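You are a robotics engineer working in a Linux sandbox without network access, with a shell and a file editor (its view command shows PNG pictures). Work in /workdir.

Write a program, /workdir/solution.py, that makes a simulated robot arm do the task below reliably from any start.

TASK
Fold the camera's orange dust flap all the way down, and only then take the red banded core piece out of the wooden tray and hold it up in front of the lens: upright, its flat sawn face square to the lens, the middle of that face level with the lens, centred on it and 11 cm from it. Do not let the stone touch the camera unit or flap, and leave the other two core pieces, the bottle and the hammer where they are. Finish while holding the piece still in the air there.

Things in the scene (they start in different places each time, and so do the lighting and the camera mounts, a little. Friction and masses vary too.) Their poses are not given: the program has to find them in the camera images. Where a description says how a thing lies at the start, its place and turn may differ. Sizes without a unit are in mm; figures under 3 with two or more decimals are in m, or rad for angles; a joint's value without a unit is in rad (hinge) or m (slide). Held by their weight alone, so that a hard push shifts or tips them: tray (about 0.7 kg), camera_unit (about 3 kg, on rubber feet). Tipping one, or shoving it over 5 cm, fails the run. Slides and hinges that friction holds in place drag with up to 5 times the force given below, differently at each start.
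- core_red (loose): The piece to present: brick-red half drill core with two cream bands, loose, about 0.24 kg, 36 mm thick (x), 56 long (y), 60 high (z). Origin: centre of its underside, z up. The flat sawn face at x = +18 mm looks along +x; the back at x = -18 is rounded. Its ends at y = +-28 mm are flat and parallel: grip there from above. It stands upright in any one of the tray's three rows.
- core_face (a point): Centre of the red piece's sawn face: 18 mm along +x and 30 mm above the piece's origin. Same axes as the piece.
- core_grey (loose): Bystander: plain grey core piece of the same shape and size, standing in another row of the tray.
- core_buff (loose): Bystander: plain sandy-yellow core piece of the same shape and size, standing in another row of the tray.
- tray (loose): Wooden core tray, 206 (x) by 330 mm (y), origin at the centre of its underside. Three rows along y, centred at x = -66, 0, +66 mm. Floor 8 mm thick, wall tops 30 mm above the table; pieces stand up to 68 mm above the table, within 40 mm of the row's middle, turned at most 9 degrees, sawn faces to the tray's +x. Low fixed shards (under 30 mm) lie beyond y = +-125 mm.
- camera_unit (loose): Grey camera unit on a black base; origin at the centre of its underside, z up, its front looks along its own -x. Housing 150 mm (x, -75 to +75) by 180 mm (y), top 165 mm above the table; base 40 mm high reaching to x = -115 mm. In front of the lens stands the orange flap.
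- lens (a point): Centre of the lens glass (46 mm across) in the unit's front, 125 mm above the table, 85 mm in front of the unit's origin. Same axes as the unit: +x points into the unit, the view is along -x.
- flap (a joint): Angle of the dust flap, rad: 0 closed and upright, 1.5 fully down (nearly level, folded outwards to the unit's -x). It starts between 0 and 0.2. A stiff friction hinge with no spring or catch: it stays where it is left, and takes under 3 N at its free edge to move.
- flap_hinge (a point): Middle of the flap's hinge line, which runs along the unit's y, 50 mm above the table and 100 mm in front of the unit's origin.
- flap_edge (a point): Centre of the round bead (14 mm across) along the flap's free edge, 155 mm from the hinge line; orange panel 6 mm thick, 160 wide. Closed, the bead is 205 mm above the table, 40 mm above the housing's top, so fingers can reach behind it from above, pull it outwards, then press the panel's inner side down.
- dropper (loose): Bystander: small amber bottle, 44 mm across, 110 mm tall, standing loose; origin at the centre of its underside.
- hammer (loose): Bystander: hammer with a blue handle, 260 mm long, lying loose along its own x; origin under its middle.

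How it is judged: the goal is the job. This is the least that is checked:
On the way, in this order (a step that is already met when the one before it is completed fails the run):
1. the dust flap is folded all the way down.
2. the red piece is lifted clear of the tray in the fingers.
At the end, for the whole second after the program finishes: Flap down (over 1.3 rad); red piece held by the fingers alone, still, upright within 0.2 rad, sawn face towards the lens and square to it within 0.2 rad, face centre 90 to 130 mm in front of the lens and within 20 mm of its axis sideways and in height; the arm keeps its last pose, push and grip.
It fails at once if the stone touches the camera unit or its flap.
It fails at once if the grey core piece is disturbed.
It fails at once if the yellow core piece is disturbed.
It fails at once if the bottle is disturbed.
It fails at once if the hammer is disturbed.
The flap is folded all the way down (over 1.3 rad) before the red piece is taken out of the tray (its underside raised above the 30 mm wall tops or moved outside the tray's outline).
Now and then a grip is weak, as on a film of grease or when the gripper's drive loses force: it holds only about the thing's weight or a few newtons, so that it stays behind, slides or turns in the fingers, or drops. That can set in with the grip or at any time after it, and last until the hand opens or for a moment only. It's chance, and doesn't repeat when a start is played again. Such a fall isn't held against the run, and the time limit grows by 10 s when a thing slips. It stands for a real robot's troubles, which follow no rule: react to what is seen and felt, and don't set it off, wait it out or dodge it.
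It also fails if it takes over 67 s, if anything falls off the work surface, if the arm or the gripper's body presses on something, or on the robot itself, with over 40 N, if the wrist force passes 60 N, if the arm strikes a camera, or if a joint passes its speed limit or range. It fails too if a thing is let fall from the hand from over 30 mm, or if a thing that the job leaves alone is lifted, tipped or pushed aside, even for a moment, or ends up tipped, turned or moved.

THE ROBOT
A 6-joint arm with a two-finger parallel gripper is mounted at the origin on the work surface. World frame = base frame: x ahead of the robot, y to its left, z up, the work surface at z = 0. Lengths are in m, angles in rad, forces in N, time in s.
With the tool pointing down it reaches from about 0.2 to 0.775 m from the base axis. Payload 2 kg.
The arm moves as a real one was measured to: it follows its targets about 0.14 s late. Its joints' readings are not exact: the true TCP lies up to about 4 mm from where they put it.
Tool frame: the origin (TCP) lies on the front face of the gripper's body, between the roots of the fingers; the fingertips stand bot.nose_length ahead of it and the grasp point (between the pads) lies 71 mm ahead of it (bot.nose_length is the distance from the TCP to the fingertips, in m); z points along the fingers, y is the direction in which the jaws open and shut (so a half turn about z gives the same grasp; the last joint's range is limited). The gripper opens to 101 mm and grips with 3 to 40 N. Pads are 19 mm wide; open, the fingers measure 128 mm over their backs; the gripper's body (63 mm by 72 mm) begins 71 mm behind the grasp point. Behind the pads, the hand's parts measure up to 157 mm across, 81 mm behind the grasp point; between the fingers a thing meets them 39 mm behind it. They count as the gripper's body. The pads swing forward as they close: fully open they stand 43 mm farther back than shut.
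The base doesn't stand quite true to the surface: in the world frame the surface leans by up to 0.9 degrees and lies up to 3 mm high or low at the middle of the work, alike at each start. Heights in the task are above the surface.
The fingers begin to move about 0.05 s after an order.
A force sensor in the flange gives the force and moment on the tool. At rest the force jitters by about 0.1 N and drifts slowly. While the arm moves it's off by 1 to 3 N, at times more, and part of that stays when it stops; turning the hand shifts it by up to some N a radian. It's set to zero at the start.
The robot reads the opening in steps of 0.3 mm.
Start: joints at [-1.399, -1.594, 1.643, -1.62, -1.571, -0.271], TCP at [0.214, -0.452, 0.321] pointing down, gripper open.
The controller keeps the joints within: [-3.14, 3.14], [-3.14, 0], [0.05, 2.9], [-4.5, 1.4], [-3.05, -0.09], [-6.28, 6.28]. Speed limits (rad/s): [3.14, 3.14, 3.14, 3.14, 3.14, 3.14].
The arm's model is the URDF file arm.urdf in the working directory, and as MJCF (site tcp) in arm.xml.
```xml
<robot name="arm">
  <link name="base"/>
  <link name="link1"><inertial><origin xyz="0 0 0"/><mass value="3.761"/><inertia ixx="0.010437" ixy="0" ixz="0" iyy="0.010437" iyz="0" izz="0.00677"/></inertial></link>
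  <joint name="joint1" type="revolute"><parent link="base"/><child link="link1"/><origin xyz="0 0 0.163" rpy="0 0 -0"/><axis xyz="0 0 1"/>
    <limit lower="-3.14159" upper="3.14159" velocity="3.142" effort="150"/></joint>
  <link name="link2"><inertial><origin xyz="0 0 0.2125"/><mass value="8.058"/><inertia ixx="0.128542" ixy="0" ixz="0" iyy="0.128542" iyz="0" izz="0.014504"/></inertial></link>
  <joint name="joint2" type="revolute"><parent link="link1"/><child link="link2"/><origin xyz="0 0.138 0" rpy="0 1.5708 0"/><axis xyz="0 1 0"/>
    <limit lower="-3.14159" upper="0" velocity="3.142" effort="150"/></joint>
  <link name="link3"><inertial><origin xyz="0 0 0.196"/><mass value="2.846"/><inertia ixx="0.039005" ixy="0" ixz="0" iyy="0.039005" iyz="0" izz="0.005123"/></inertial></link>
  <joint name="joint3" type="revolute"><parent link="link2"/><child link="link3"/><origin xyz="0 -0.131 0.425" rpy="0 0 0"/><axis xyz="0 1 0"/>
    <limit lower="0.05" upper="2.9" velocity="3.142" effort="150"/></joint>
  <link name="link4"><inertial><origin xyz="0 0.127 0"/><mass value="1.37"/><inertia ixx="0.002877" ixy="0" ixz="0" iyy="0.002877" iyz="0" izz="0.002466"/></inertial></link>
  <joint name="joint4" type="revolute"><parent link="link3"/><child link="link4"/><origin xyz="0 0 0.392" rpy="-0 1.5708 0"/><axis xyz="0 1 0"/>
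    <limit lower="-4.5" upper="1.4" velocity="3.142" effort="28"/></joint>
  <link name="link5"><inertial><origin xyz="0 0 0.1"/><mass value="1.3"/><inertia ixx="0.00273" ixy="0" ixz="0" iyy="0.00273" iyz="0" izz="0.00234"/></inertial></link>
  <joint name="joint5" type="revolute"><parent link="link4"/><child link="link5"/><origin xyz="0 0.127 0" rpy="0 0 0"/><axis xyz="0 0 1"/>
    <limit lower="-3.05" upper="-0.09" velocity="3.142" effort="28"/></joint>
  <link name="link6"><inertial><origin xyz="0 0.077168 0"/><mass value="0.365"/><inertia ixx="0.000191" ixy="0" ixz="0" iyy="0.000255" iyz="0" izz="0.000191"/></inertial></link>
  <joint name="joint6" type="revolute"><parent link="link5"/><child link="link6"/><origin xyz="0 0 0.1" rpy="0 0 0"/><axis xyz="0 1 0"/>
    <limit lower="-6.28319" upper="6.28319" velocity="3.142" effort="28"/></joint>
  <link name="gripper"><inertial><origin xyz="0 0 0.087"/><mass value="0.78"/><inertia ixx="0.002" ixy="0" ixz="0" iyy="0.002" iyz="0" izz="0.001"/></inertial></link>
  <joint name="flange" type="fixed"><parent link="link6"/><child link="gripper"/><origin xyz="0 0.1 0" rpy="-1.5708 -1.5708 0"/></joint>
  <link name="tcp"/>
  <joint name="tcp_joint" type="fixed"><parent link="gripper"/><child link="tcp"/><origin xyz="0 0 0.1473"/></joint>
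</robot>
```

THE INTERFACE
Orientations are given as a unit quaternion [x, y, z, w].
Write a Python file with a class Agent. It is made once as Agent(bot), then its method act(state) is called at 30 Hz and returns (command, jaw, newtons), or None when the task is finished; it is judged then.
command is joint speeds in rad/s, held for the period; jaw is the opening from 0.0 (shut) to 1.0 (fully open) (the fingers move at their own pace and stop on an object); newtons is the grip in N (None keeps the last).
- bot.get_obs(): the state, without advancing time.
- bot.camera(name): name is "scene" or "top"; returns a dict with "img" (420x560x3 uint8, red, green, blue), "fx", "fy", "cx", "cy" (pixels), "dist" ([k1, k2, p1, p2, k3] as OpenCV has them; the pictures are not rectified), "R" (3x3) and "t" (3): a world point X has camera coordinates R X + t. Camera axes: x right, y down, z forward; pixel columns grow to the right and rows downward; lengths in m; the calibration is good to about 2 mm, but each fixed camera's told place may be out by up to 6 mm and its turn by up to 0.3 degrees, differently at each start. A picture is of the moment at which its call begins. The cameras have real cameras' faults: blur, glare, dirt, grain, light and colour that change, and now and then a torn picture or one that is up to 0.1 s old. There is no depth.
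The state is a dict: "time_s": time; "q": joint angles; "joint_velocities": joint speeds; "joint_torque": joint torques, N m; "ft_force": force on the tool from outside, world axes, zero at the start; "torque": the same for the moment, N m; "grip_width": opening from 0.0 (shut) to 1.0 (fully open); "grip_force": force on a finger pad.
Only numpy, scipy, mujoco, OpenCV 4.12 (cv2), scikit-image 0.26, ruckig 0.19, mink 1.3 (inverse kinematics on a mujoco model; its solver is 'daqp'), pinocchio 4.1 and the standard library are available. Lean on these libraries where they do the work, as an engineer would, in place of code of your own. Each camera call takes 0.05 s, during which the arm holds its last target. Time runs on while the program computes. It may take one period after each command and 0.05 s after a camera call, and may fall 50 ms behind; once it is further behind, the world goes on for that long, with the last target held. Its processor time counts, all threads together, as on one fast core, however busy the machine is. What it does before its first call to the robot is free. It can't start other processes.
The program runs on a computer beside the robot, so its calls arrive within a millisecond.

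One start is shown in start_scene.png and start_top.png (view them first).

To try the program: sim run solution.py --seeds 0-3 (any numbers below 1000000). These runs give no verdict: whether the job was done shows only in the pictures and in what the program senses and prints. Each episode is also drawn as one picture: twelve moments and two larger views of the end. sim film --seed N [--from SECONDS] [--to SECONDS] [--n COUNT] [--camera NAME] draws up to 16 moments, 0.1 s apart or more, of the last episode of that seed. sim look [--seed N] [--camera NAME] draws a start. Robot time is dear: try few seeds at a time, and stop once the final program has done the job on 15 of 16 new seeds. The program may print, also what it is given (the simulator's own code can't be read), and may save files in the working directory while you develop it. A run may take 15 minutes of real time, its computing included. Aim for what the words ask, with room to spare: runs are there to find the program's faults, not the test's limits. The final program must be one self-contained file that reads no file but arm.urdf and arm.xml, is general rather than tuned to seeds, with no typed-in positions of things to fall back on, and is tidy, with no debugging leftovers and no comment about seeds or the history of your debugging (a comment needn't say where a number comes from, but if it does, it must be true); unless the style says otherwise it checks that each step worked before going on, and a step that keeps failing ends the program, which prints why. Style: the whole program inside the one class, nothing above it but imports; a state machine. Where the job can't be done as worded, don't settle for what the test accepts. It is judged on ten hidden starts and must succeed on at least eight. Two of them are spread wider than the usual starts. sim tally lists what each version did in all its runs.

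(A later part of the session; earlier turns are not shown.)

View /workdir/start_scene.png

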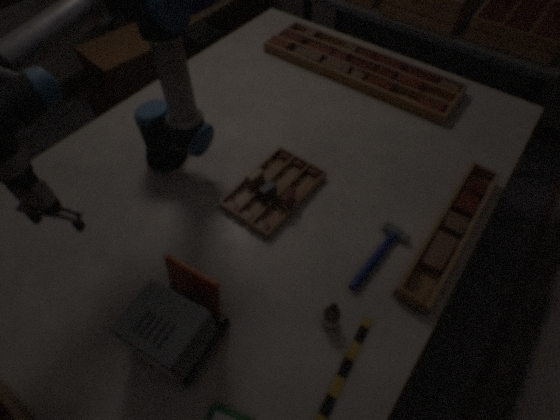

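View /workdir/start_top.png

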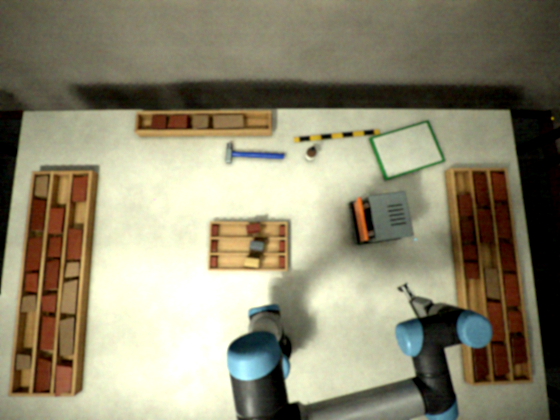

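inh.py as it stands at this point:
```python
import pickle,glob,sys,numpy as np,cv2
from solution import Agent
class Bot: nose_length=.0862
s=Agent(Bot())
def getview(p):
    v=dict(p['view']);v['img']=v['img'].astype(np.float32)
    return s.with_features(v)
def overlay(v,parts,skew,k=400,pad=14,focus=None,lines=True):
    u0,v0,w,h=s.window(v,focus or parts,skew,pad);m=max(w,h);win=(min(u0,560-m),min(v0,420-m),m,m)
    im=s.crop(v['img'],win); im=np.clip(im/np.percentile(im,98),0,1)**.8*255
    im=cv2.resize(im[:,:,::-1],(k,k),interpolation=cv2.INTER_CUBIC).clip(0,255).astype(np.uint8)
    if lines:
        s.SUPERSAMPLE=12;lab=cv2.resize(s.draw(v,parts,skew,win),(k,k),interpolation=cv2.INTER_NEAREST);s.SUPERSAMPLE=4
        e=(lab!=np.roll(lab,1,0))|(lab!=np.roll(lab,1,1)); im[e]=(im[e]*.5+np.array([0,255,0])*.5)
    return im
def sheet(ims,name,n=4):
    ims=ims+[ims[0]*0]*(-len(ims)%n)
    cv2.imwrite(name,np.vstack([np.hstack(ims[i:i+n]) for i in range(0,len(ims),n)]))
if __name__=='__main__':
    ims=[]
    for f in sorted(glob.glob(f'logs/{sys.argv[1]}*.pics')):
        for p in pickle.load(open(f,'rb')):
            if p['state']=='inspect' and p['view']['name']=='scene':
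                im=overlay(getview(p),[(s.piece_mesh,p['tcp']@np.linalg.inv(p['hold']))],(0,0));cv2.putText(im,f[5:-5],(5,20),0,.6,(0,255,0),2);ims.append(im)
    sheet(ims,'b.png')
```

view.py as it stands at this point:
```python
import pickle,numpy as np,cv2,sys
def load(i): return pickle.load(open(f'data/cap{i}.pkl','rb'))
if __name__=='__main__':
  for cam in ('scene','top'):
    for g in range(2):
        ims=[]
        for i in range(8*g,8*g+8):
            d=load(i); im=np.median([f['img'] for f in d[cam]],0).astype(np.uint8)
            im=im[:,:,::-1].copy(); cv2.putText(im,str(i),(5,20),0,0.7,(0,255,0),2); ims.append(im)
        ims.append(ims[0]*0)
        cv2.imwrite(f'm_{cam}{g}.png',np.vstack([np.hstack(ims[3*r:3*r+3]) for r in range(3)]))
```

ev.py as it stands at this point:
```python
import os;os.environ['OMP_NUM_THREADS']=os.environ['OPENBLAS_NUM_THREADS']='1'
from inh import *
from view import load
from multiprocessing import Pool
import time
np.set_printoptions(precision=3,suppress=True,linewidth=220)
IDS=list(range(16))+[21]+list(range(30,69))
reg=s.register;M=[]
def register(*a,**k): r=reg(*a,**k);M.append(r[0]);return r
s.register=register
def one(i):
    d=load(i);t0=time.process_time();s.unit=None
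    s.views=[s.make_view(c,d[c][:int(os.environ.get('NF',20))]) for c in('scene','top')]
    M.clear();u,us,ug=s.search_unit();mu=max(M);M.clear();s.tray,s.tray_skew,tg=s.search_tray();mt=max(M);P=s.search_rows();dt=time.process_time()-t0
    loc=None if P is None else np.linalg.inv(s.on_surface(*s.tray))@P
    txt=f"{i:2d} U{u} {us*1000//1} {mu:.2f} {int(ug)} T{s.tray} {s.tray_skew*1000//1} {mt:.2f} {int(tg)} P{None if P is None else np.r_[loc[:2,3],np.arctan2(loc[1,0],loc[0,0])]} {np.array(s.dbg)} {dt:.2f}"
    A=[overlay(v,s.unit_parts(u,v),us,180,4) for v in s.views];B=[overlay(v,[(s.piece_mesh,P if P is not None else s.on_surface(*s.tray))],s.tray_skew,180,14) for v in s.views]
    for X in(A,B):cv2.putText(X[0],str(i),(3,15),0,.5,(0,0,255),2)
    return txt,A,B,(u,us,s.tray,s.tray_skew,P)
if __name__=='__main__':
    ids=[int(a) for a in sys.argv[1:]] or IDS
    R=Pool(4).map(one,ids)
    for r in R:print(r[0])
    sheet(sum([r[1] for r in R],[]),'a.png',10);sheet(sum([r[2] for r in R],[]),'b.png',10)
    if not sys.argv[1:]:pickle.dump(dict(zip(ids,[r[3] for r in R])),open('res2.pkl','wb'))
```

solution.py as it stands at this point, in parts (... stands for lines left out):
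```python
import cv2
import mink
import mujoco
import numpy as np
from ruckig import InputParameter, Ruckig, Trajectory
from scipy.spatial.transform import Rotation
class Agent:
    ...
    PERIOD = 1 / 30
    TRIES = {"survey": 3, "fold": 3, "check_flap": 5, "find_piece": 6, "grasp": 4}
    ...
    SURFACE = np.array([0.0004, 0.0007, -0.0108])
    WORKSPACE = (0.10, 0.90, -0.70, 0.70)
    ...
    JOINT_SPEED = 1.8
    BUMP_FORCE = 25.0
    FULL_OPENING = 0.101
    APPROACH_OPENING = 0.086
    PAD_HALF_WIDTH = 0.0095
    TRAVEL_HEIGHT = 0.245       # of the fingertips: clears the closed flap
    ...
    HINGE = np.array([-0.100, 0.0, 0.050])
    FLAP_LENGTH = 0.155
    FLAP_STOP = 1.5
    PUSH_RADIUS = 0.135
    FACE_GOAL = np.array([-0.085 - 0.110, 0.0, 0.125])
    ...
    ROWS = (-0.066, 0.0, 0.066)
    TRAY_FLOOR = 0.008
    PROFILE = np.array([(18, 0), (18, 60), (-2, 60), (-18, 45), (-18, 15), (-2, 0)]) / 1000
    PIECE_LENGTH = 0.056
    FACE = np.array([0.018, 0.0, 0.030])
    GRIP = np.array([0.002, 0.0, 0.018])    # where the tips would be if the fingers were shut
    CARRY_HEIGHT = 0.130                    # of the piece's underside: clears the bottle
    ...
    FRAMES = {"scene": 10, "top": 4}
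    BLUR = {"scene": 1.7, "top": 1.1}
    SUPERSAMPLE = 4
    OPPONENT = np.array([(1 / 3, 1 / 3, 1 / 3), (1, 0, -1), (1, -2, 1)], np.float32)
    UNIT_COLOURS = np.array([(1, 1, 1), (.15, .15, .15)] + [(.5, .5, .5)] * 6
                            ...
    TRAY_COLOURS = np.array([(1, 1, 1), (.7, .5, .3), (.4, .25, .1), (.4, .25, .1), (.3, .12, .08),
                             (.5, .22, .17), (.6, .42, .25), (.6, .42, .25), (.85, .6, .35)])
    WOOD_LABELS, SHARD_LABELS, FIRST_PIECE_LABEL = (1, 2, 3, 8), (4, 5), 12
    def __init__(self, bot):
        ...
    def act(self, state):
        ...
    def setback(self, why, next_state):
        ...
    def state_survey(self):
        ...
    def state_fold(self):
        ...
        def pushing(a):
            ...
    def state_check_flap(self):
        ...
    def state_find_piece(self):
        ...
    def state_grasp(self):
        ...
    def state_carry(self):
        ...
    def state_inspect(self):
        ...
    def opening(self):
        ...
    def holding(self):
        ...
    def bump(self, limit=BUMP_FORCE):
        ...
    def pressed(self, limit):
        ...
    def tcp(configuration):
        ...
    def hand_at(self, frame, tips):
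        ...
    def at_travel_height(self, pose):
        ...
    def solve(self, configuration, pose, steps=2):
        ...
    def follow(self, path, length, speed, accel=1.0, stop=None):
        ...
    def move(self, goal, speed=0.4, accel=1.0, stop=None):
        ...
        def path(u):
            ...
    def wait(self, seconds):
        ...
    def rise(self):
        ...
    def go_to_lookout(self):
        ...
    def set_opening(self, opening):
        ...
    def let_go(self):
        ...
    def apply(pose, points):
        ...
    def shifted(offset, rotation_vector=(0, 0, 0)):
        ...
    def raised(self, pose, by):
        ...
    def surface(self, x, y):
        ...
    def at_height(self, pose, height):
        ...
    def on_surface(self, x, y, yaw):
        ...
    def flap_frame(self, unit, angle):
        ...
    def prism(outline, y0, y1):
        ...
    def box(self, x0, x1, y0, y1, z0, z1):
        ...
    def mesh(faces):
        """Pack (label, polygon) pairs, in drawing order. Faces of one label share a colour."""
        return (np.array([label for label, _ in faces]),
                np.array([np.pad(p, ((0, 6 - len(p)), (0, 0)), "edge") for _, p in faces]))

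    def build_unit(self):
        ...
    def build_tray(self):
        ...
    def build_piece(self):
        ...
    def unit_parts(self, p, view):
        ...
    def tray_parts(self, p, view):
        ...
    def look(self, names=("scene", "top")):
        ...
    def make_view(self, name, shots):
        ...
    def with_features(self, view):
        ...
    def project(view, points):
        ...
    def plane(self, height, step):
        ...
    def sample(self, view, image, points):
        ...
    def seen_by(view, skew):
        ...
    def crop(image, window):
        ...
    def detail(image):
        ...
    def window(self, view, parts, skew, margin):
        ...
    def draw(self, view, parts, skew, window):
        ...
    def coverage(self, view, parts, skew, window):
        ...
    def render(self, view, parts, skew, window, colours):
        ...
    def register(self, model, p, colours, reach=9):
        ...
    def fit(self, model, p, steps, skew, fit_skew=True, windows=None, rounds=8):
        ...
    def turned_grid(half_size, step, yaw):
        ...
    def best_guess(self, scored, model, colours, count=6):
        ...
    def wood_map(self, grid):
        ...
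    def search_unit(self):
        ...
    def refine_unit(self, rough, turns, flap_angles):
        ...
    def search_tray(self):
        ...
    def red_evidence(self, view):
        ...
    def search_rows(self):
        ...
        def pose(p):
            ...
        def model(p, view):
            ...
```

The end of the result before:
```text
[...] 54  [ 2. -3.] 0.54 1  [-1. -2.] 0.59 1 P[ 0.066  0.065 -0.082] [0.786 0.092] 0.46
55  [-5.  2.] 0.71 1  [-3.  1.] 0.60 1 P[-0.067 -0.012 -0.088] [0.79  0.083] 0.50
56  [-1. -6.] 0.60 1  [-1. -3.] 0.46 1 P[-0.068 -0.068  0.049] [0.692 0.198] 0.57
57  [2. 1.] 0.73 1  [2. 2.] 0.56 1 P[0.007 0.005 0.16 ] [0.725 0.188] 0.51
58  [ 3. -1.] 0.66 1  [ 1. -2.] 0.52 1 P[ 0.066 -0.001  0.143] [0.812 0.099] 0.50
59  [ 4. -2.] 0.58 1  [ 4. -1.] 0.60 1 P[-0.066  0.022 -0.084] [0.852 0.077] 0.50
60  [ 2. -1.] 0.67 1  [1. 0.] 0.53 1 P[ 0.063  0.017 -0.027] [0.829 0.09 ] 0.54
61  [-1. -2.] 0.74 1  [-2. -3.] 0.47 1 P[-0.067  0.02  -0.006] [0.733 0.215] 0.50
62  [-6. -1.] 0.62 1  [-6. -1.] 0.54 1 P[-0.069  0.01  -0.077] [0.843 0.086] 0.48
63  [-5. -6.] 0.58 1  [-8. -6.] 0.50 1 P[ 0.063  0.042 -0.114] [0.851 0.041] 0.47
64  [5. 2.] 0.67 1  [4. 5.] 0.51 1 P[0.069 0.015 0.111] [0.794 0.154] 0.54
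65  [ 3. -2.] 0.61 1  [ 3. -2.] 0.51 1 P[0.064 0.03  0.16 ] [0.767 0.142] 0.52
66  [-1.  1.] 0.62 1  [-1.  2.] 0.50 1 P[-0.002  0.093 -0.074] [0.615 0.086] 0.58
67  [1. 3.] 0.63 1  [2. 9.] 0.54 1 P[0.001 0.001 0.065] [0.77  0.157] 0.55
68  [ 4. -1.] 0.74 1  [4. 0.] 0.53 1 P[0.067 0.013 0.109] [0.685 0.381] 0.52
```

```bash
cd /workdir; sed -i 's/(0, 6 - len(p))/(0, 8 - len(p))/' solution.py; cat > shape2.py <<'E'
import os;os.environ['OMP_NUM_THREADS']=os.environ['OPENBLAS_NUM_THREADS']='1'
from inh import *
from view import load
from multiprocessing import Pool
np.set_printoptions(precision=1,suppress=True,linewidth=220)
D=dict(xt=-2,xm=-11,zm=19,zb=8,xf=18,a0=12,a1=24,b0=36,b1=48,h=60,hl=28,
       bx=30,by=34,bz=-2,lx=11,l0=10,l1=36,z1=-8,l2=56,z2=28,l4=28,z4=40,px=9.5,py=41.5,pz=76.6,pz0=40)
def build(D):
    d={k:v/1000 for k,v in D.items()};globals().update({'_'+k:v for k,v in d.items()})
    prof=[(_xf,0),(_xf,_h),(_xt,_h),(_xm,.03+_zm),(-.018,.03+_zb),(-.018,.03-_zb),(_xm,.03-_zm),(_xt,0)]
    F=list(zip((12,13,14,15,15,15,15,15,16,16),s.prism(prof,-_hl,_hl)))
    for z0,z1 in((_a0,_a1),(_b0,_b1)):
        b=s.box(_xt,_xf,-_hl,_hl,z0,z1);F+=[(17,b[0]),(18,b[4]),(18,b[5])]
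    s.piece_mesh=s.mesh(F)
    link=s.prism([(_l1,_z1),(_l2,_z2),(_py,_pz0+.006),(_l4,_z4),(_l0,0)],-_lx,_lx)
    pad=s.box(.028,_py,-_px,_px,_pz0,_pz)
    s.finger=[s.mesh([(19+6*k+(i>3),f) for i,f in enumerate(pad)]+[(21+6*k+min(i,2)+(i>4),f) for i,f in enumerate(link)]) for k in(0,1)]
    s.body=s.mesh([(31+(i>3),f) for i,f in enumerate(s.box(-_bx,_bx,-_by,_by,-.09,_bz))])
def hand_parts(p,v,it):
    T=s.shifted([p[0],p[1],0])@it['tcp'];P=s.shifted([p[0],p[1],0])@it['P']@s.shifted([p[2],0,-p[3]])
    sg=np.sign((v['eye']-T[:3,3])@T[:3,1])
    bg=[(m,s.shifted(-np.r_[it['us'],0])@t) for m,t in s.unit_parts(it['unit'],v)]
    return bg+[(s.finger[0],T@s.shifted(0,[0,0,-sg*np.pi/2])),(s.piece_mesh,P),(s.finger[1],T@s.shifted(0,[0,0,sg*np.pi/2])),(s.body,T)]
def tray_parts(p,v,it):
    T=s.on_surface(*it['tray']);return [(s.tray_meshes,T),(s.piece_mesh,T@s.shifted([p[0],p[1],.008],[0,0,p[2]]))]
build(D)
items=[]
res=pickle.load(open('res2.pkl','rb'))
for i,(u,us,t,ts,P) in res.items():
    d=load(i);L=np.linalg.inv(s.on_surface(*t))@P;vs=[s.make_view(c,d[c]) for c in('scene','top')]
    for v in vs:[v.pop(k) for k in('grey','warm','red')]
    items.append(dict(kind='t',views=vs,tray=t,skew=ts,p=np.r_[L[:2,3],np.arctan2(L[1,0],L[0,0])],wins=[s.window(v,[(s.piece_mesh,P)],ts,5) for v in vs],name=i))
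def hand_item(v,tcp,P,unit,us,name):
    return dict(kind='h',views=[v],tcp=tcp,P=P,unit=unit,us=us,skew=np.zeros(2),p=np.zeros(4),name=name,wins=[s.window(v,[(s.piece_mesh,P),(s.piece_mesh,s.raised(P,.06))],(0,0),13)])
for f in sorted(glob.glob('logs/*.pics')):
    L=[p for p in pickle.load(open(f,'rb')) if p['state']=='inspect' and p['view']['name']=='scene']
    for p in (L if len(L)<2 else [L[0],L[-1]]): items.append(hand_item(getview(p),p['tcp'],p['tcp']@np.linalg.inv(p['hold']),p['unit'],p['unit_skew'],f[5:-5]))
for n,u,us in(('p521',[0.5228,-0.3808,-1.4114,1.4825],[0.0054,-0.0007]),('p435',[0.4359,-0.2664,-1.7506,1.5133],[-0.002,0.0015])):
    for p in pickle.load(open(f'pics_{n}.pkl','rb'))[2:]:
        items.append(hand_item(s.make_view('scene',p['scene']),p['P']@s.shifted([.002,0,.018+.0862])@np.diag([1.,-1,-1,1]),p['P'],np.array(u),np.array(us),n))
def model(it): return lambda p,v:(tray_parts if it['kind']=='t' else hand_parts)(p,v,it)
def cost(a):
    k,D,p=a;build(D);it=items[k];c=0
    for v,w in zip(it['views'],it['wins']):
        A=s.detail(s.coverage(v,model(it)(p,v),it['skew'],w));A=A.reshape(-1,A.shape[2])[:,1:];b=s.detail(s.crop(v['img'],w)).reshape(-1,3)
        e=b-A@np.linalg.solve(A.T@A+.02*np.eye(A.shape[1]),A.T@b);C=e.T@e/len(e);c+=np.log(np.linalg.det(C+.01*np.trace(C)*np.eye(3)))
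    return c*(2 if it['kind']=='h' else 1)
def refit(a):
    k,D,p,full=a;build(D);it=items[k];s.views=it['views']
    if it['kind']=='t':return s.fit(model(it),p,[.0015,.0015,.06],it['skew'],False,it['wins'])[0]
    if full or it['name'] in('a_526376',): return s.fit(model(it),p,[.002,.002,.002,.003],it['skew'],False,it['wins'])[0]
    return np.r_[s.fit(lambda q,v:model(it)(np.r_[q,0],v),p[:3],[.002,.002,.002],it['skew'],False,it['wins'])[0],0]
if __name__=='__main__':
    pool=Pool(4);P=[it['p'] for it in items];H=[k for k,it in enumerate(items) if it['kind']=='h']
    for rnd in range(4):
        P=pool.map(refit,[(k,D,P[k],0) for k in range(len(items))])
        for j,key in enumerate(D):
            if key in('h','hl','xf','pz','py','px') : continue
            ks=range(len(items)) if j<11 else H
            tot=lambda:sum(pool.map(cost,[(k,D,P[k]) for k in ks]));c0=tot()
            for sg in(1.5,-1.5):
                for _ in range(3):
                    D[key]+=sg;c=tot()
                    if c<c0-.02:c0=c
                    else:D[key]-=sg;break
        print(D,flush=True)
    P=pool.map(refit,[(k,D,P[k],1) for k in range(len(items))]);build(D);ims=[]
    for k in H:
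        it=items[k];print(it['name'],P[k]*1000,it['us']*1000);v=it['views'][0];parts=model(it)(P[k],v)
        ims.append(overlay(v,parts,(0,0),300,16,focus=parts[3:6]))
    sheet(ims,'b.png',6)
    x=np.array([P[k][0]-.066*round(P[k][0]/.066) for k in range(H[0])]);print(x.mean()*1000,x.std()*1000)
E
time python shape2.py
```

View /workdir/b.png

```text
{'xt': -3.5, 'xm': -15.5, 'zm': 17.5, 'zb': 12.5, 'xf': 18, 'a0': 16.5, 'a1': 28.5, 'b0': 31.5, 'b1': 48.0, 'h': 60, 'hl': 28, 'bx': 25.5, 'by': 29.5, 'bz': -6.5, 'lx': 9.5, 'l0': 14.5, 'l1': 36.0, 'z1': -3.5, 'l2': 56.0, 'z2': 28.0, 'l4': 32.5, 'z4': 35.5, 'px': 9.5, 'py': 41.5, 'pz': 76.6, 'pz0': 44.5}
{'xt': -6.5, 'xm': -20.0, 'zm': 13.0, 'zb': 15.5, 'xf': 18, 'a0': 16.5, 'a1': 27.0, 'b0': 31.5, 'b1': 48.0, 'h': 60, 'hl': 28, 'bx': 21.0, 'by': 25.0, 'bz': -8.0, 'lx': 9.5, 'l0': 11.5, 'l1': 36.0, 'z1': -5.0, 'l2': 54.5, 'z2': 28.0, 'l4': 32.5, 'z4': 35.5, 'px': 9.5, 'py': 41.5, 'pz': 76.6, 'pz0': 44.5}
{'xt': -6.5, 'xm': -21.5, 'zm': 11.5, 'zb': 14.0, 'xf': 18, 'a0': 16.5, 'a1': 27.0, 'b0': 31.5, 'b1': 48.0, 'h': 60, 'hl': 28, 'bx': 19.5, 'by': 26.5, 'bz': -11.0, 'lx': 9.5, 'l0': 11.5, 'l1': 36.0, 'z1': -8.0, 'l2': 54.5, 'z2': 28.0, 'l4': 32.5, 'z4': 35.5, 'px': 9.5, 'py': 41.5, 'pz': 76.6, 'pz0': 41.5}
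{'xt': -8.0, 'xm': -23.0, 'zm': 10.0, 'zb': 15.5, 'xf': 18, 'a0': 16.5, 'a1': 25.5, 'b0': 31.5, 'b1': 46.5, 'h': 60, 'hl': 28, 'bx': 19.5, 'by': 26.5, 'bz': -12.5, 'lx': 9.5, 'l0': 8.5, 'l1': 34.5, 'z1': -11.0, 'l2': 54.5, 'z2': 28.0, 'l4': 32.5, 'z4': 35.5, 'px': 9.5, 'py': 41.5, 'pz': 76.6, 'pz0': 41.5}
a_409295 [-4.2  8.5  1.1  4.2] [ 1.9 -3.1]
a_462422 [-1.2  3.5 -3.5  7.5] [ 0.9 -2.9]
a_469314 [-1.4  7.4 -0.2  8.7] [-0.5 -2.6]
a_499464 [-2.8  2.1 -1.1 11.5] [-0.7  2.3]
a_526376 [-0.2  4.6  0.5 10.4] [-3.   4.6]
a_527322 [-3.1 10.4 -1.6  7.9] [ 4.4 -2.3]
a_547455 [-7.5  7.1  4.5 12.5] [ 5.4 -0.3]
a_597332 [-6.   8.6  4.6  5.1] [ 0.4 -1.5]
c_406492 [-6.6  5.2  1.7  8.9] [ 2.4 -3.3]
c_406492 [-6.8  5.2  1.8  9.8] [ 2.4 -3.3]
c_530459 [-0.1  1.4 -2.1 14.6] [-0.7 -1.9]
c_530459 [-0.3  1.7 -1.7 13.3] [-0.7 -1.9]
c_533333 [-4.9  8.9  0.2 11. ] [ 0.5 -3.8]
c_533333 [-4.8  9.1 -0.1 21. ] [ 0.5 -3.8]
p521 [-4.5  8.8 -0.8  4.5] [ 5.4 -0.7]
p521 [-5.2  8.   7.  -8.1] [ 5.4 -0.7]
p521 [-9.8 10.9  0.2 21.3] [ 5.4 -0.7]
p521 [-5.2  6.6  3.2 10.2] [ 5.4 -0.7]
p435 [ 3.1  3.2 -6.2 14.7] [-2.   1.5]
p435 [ 2.3  3.2 -2.6  5.5] [-2.   1.5]
p435 [-10.1  12.    0.8  31.5] [-2.   1.5]
p435 [ 2.5  5.   4.9 19.3] [-2.   1.5]
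-0.9509460250824813 2.759258250746063

real	0m12.770s
user	0m38.511s
sys	0m0.948s
```

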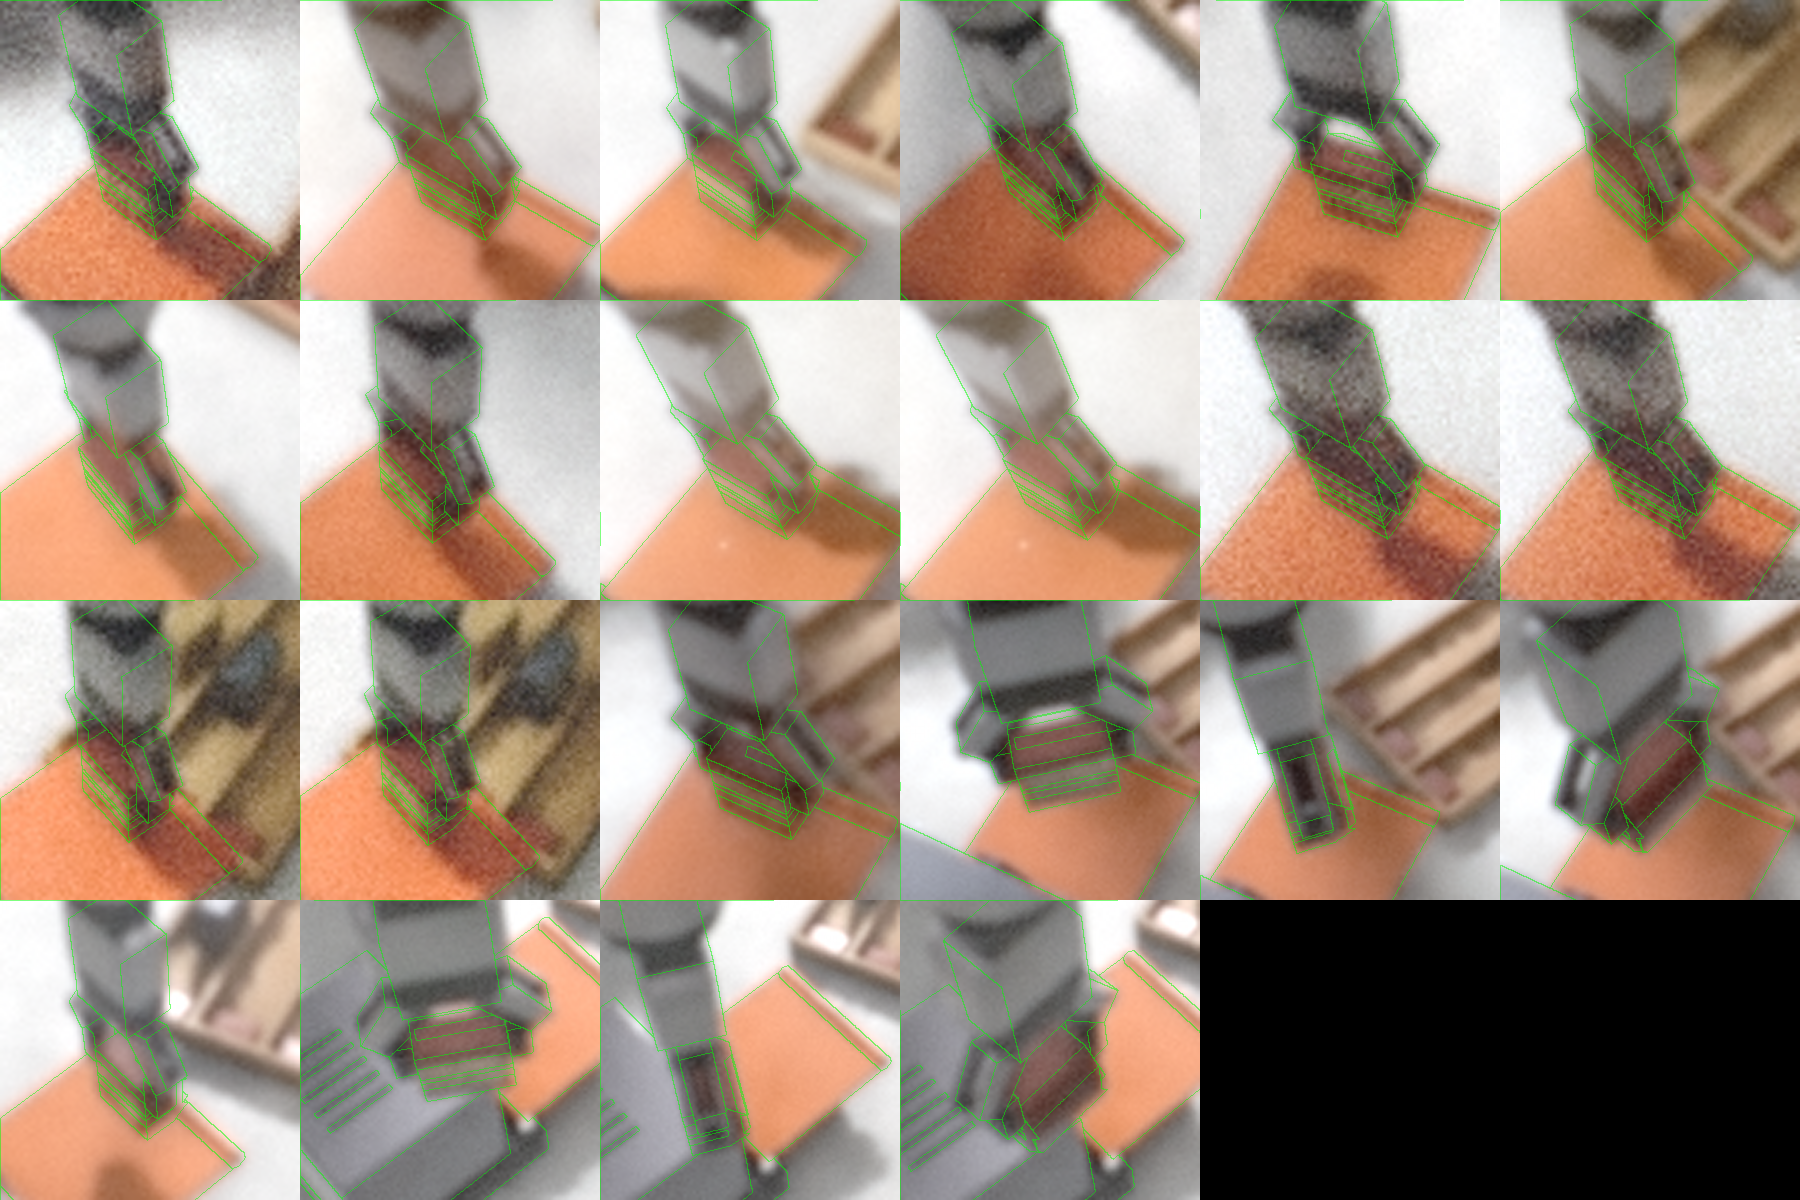

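```bash
cd /workdir; cat > ana.py <<'E'
import pickle,glob,sys,numpy as np
E=[]
for f in sorted(glob.glob(f'logs/{sys.argv[1]}*.log')):
    L=pickle.load(open(f,'rb'));G=[l for l in L if l['tag']=='grasp']
    w=np.array([l['grip_width']*101 for l in G]);e=np.argmax(w<57);i0=np.where(w[:e]>85)[0][-1];y=G[e]['tcp'][:3,1]*np.sign(G[e]['tcp'][1,1])
    m=np.array([np.cross(l['torque']-G[i0]['torque'],[0,0,-1])@y for l in G[i0:e]])
    k=np.where(abs(m)>.06)[0];err=0 if len(k)==0 else -np.sign(m[k[0]])*(w[i0+k[0]]-55.6)/2;E.append(err)
    C=[l for l in L if l['tag'] in('carry','inspect')];g=np.array([l['grip_force'] for l in C]);t=np.array([l['time_s'] for l in C]);z=np.array([l['tcp'][2,3] for l in C])
    d=abs(np.diff(g))[(np.diff(t)<.1)&(z[1:]-z[0]>.004)]
    print(f[5:-4],'hand-piece y %.1f'%err,'at',G[e]['tcp'][:2,3].round(2),'jumps',np.sort(d)[-3:].round(2),'g0 %.1f'%g[0])
print(np.mean(E),np.std(E))
E
python ana.py ''
```

```text
a_409295 hand-piece y -0.8 at [ 0.56 -0.05] jumps [0.02 0.02 0.02] g0 41.6
a_462422 hand-piece y -2.4 at [0.53 0.2 ] jumps [0.02 0.02 0.02] g0 40.7
a_469314 hand-piece y 1.5 at [0.46 0.26] jumps [0.01 0.01 0.02] g0 41.2
a_499464 hand-piece y -0.8 at [0.52 0.11] jumps [0.01 0.01 0.02] g0 41.4
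a_526376 hand-piece y 7.3 at [0.49 0.37] jumps [ 4.38 20.97 36.99] g0 41.6
a_527322 hand-piece y 4.8 at [0.59 0.13] jumps [0.01 0.01 0.01] g0 41.6
a_547455 hand-piece y 5.7 at [0.57 0.21] jumps [0.01 0.01 0.01] g0 41.6
a_597332 hand-piece y 3.1 at [0.46 0.33] jumps [0.02 0.02 0.03] g0 40.0
c_406492 hand-piece y 0.8 at [0.6  0.28] jumps [0.01 0.01 0.01] g0 41.8
c_530459 hand-piece y -3.1 at [0.48 0.22] jumps [0.01 0.01 0.01] g0 41.2
c_533333 hand-piece y 0.0 at [0.63 0.09] jumps [ 4.25 13.92 31.86] g0 41.6
1.4653652597402596 3.2295932990431213
```

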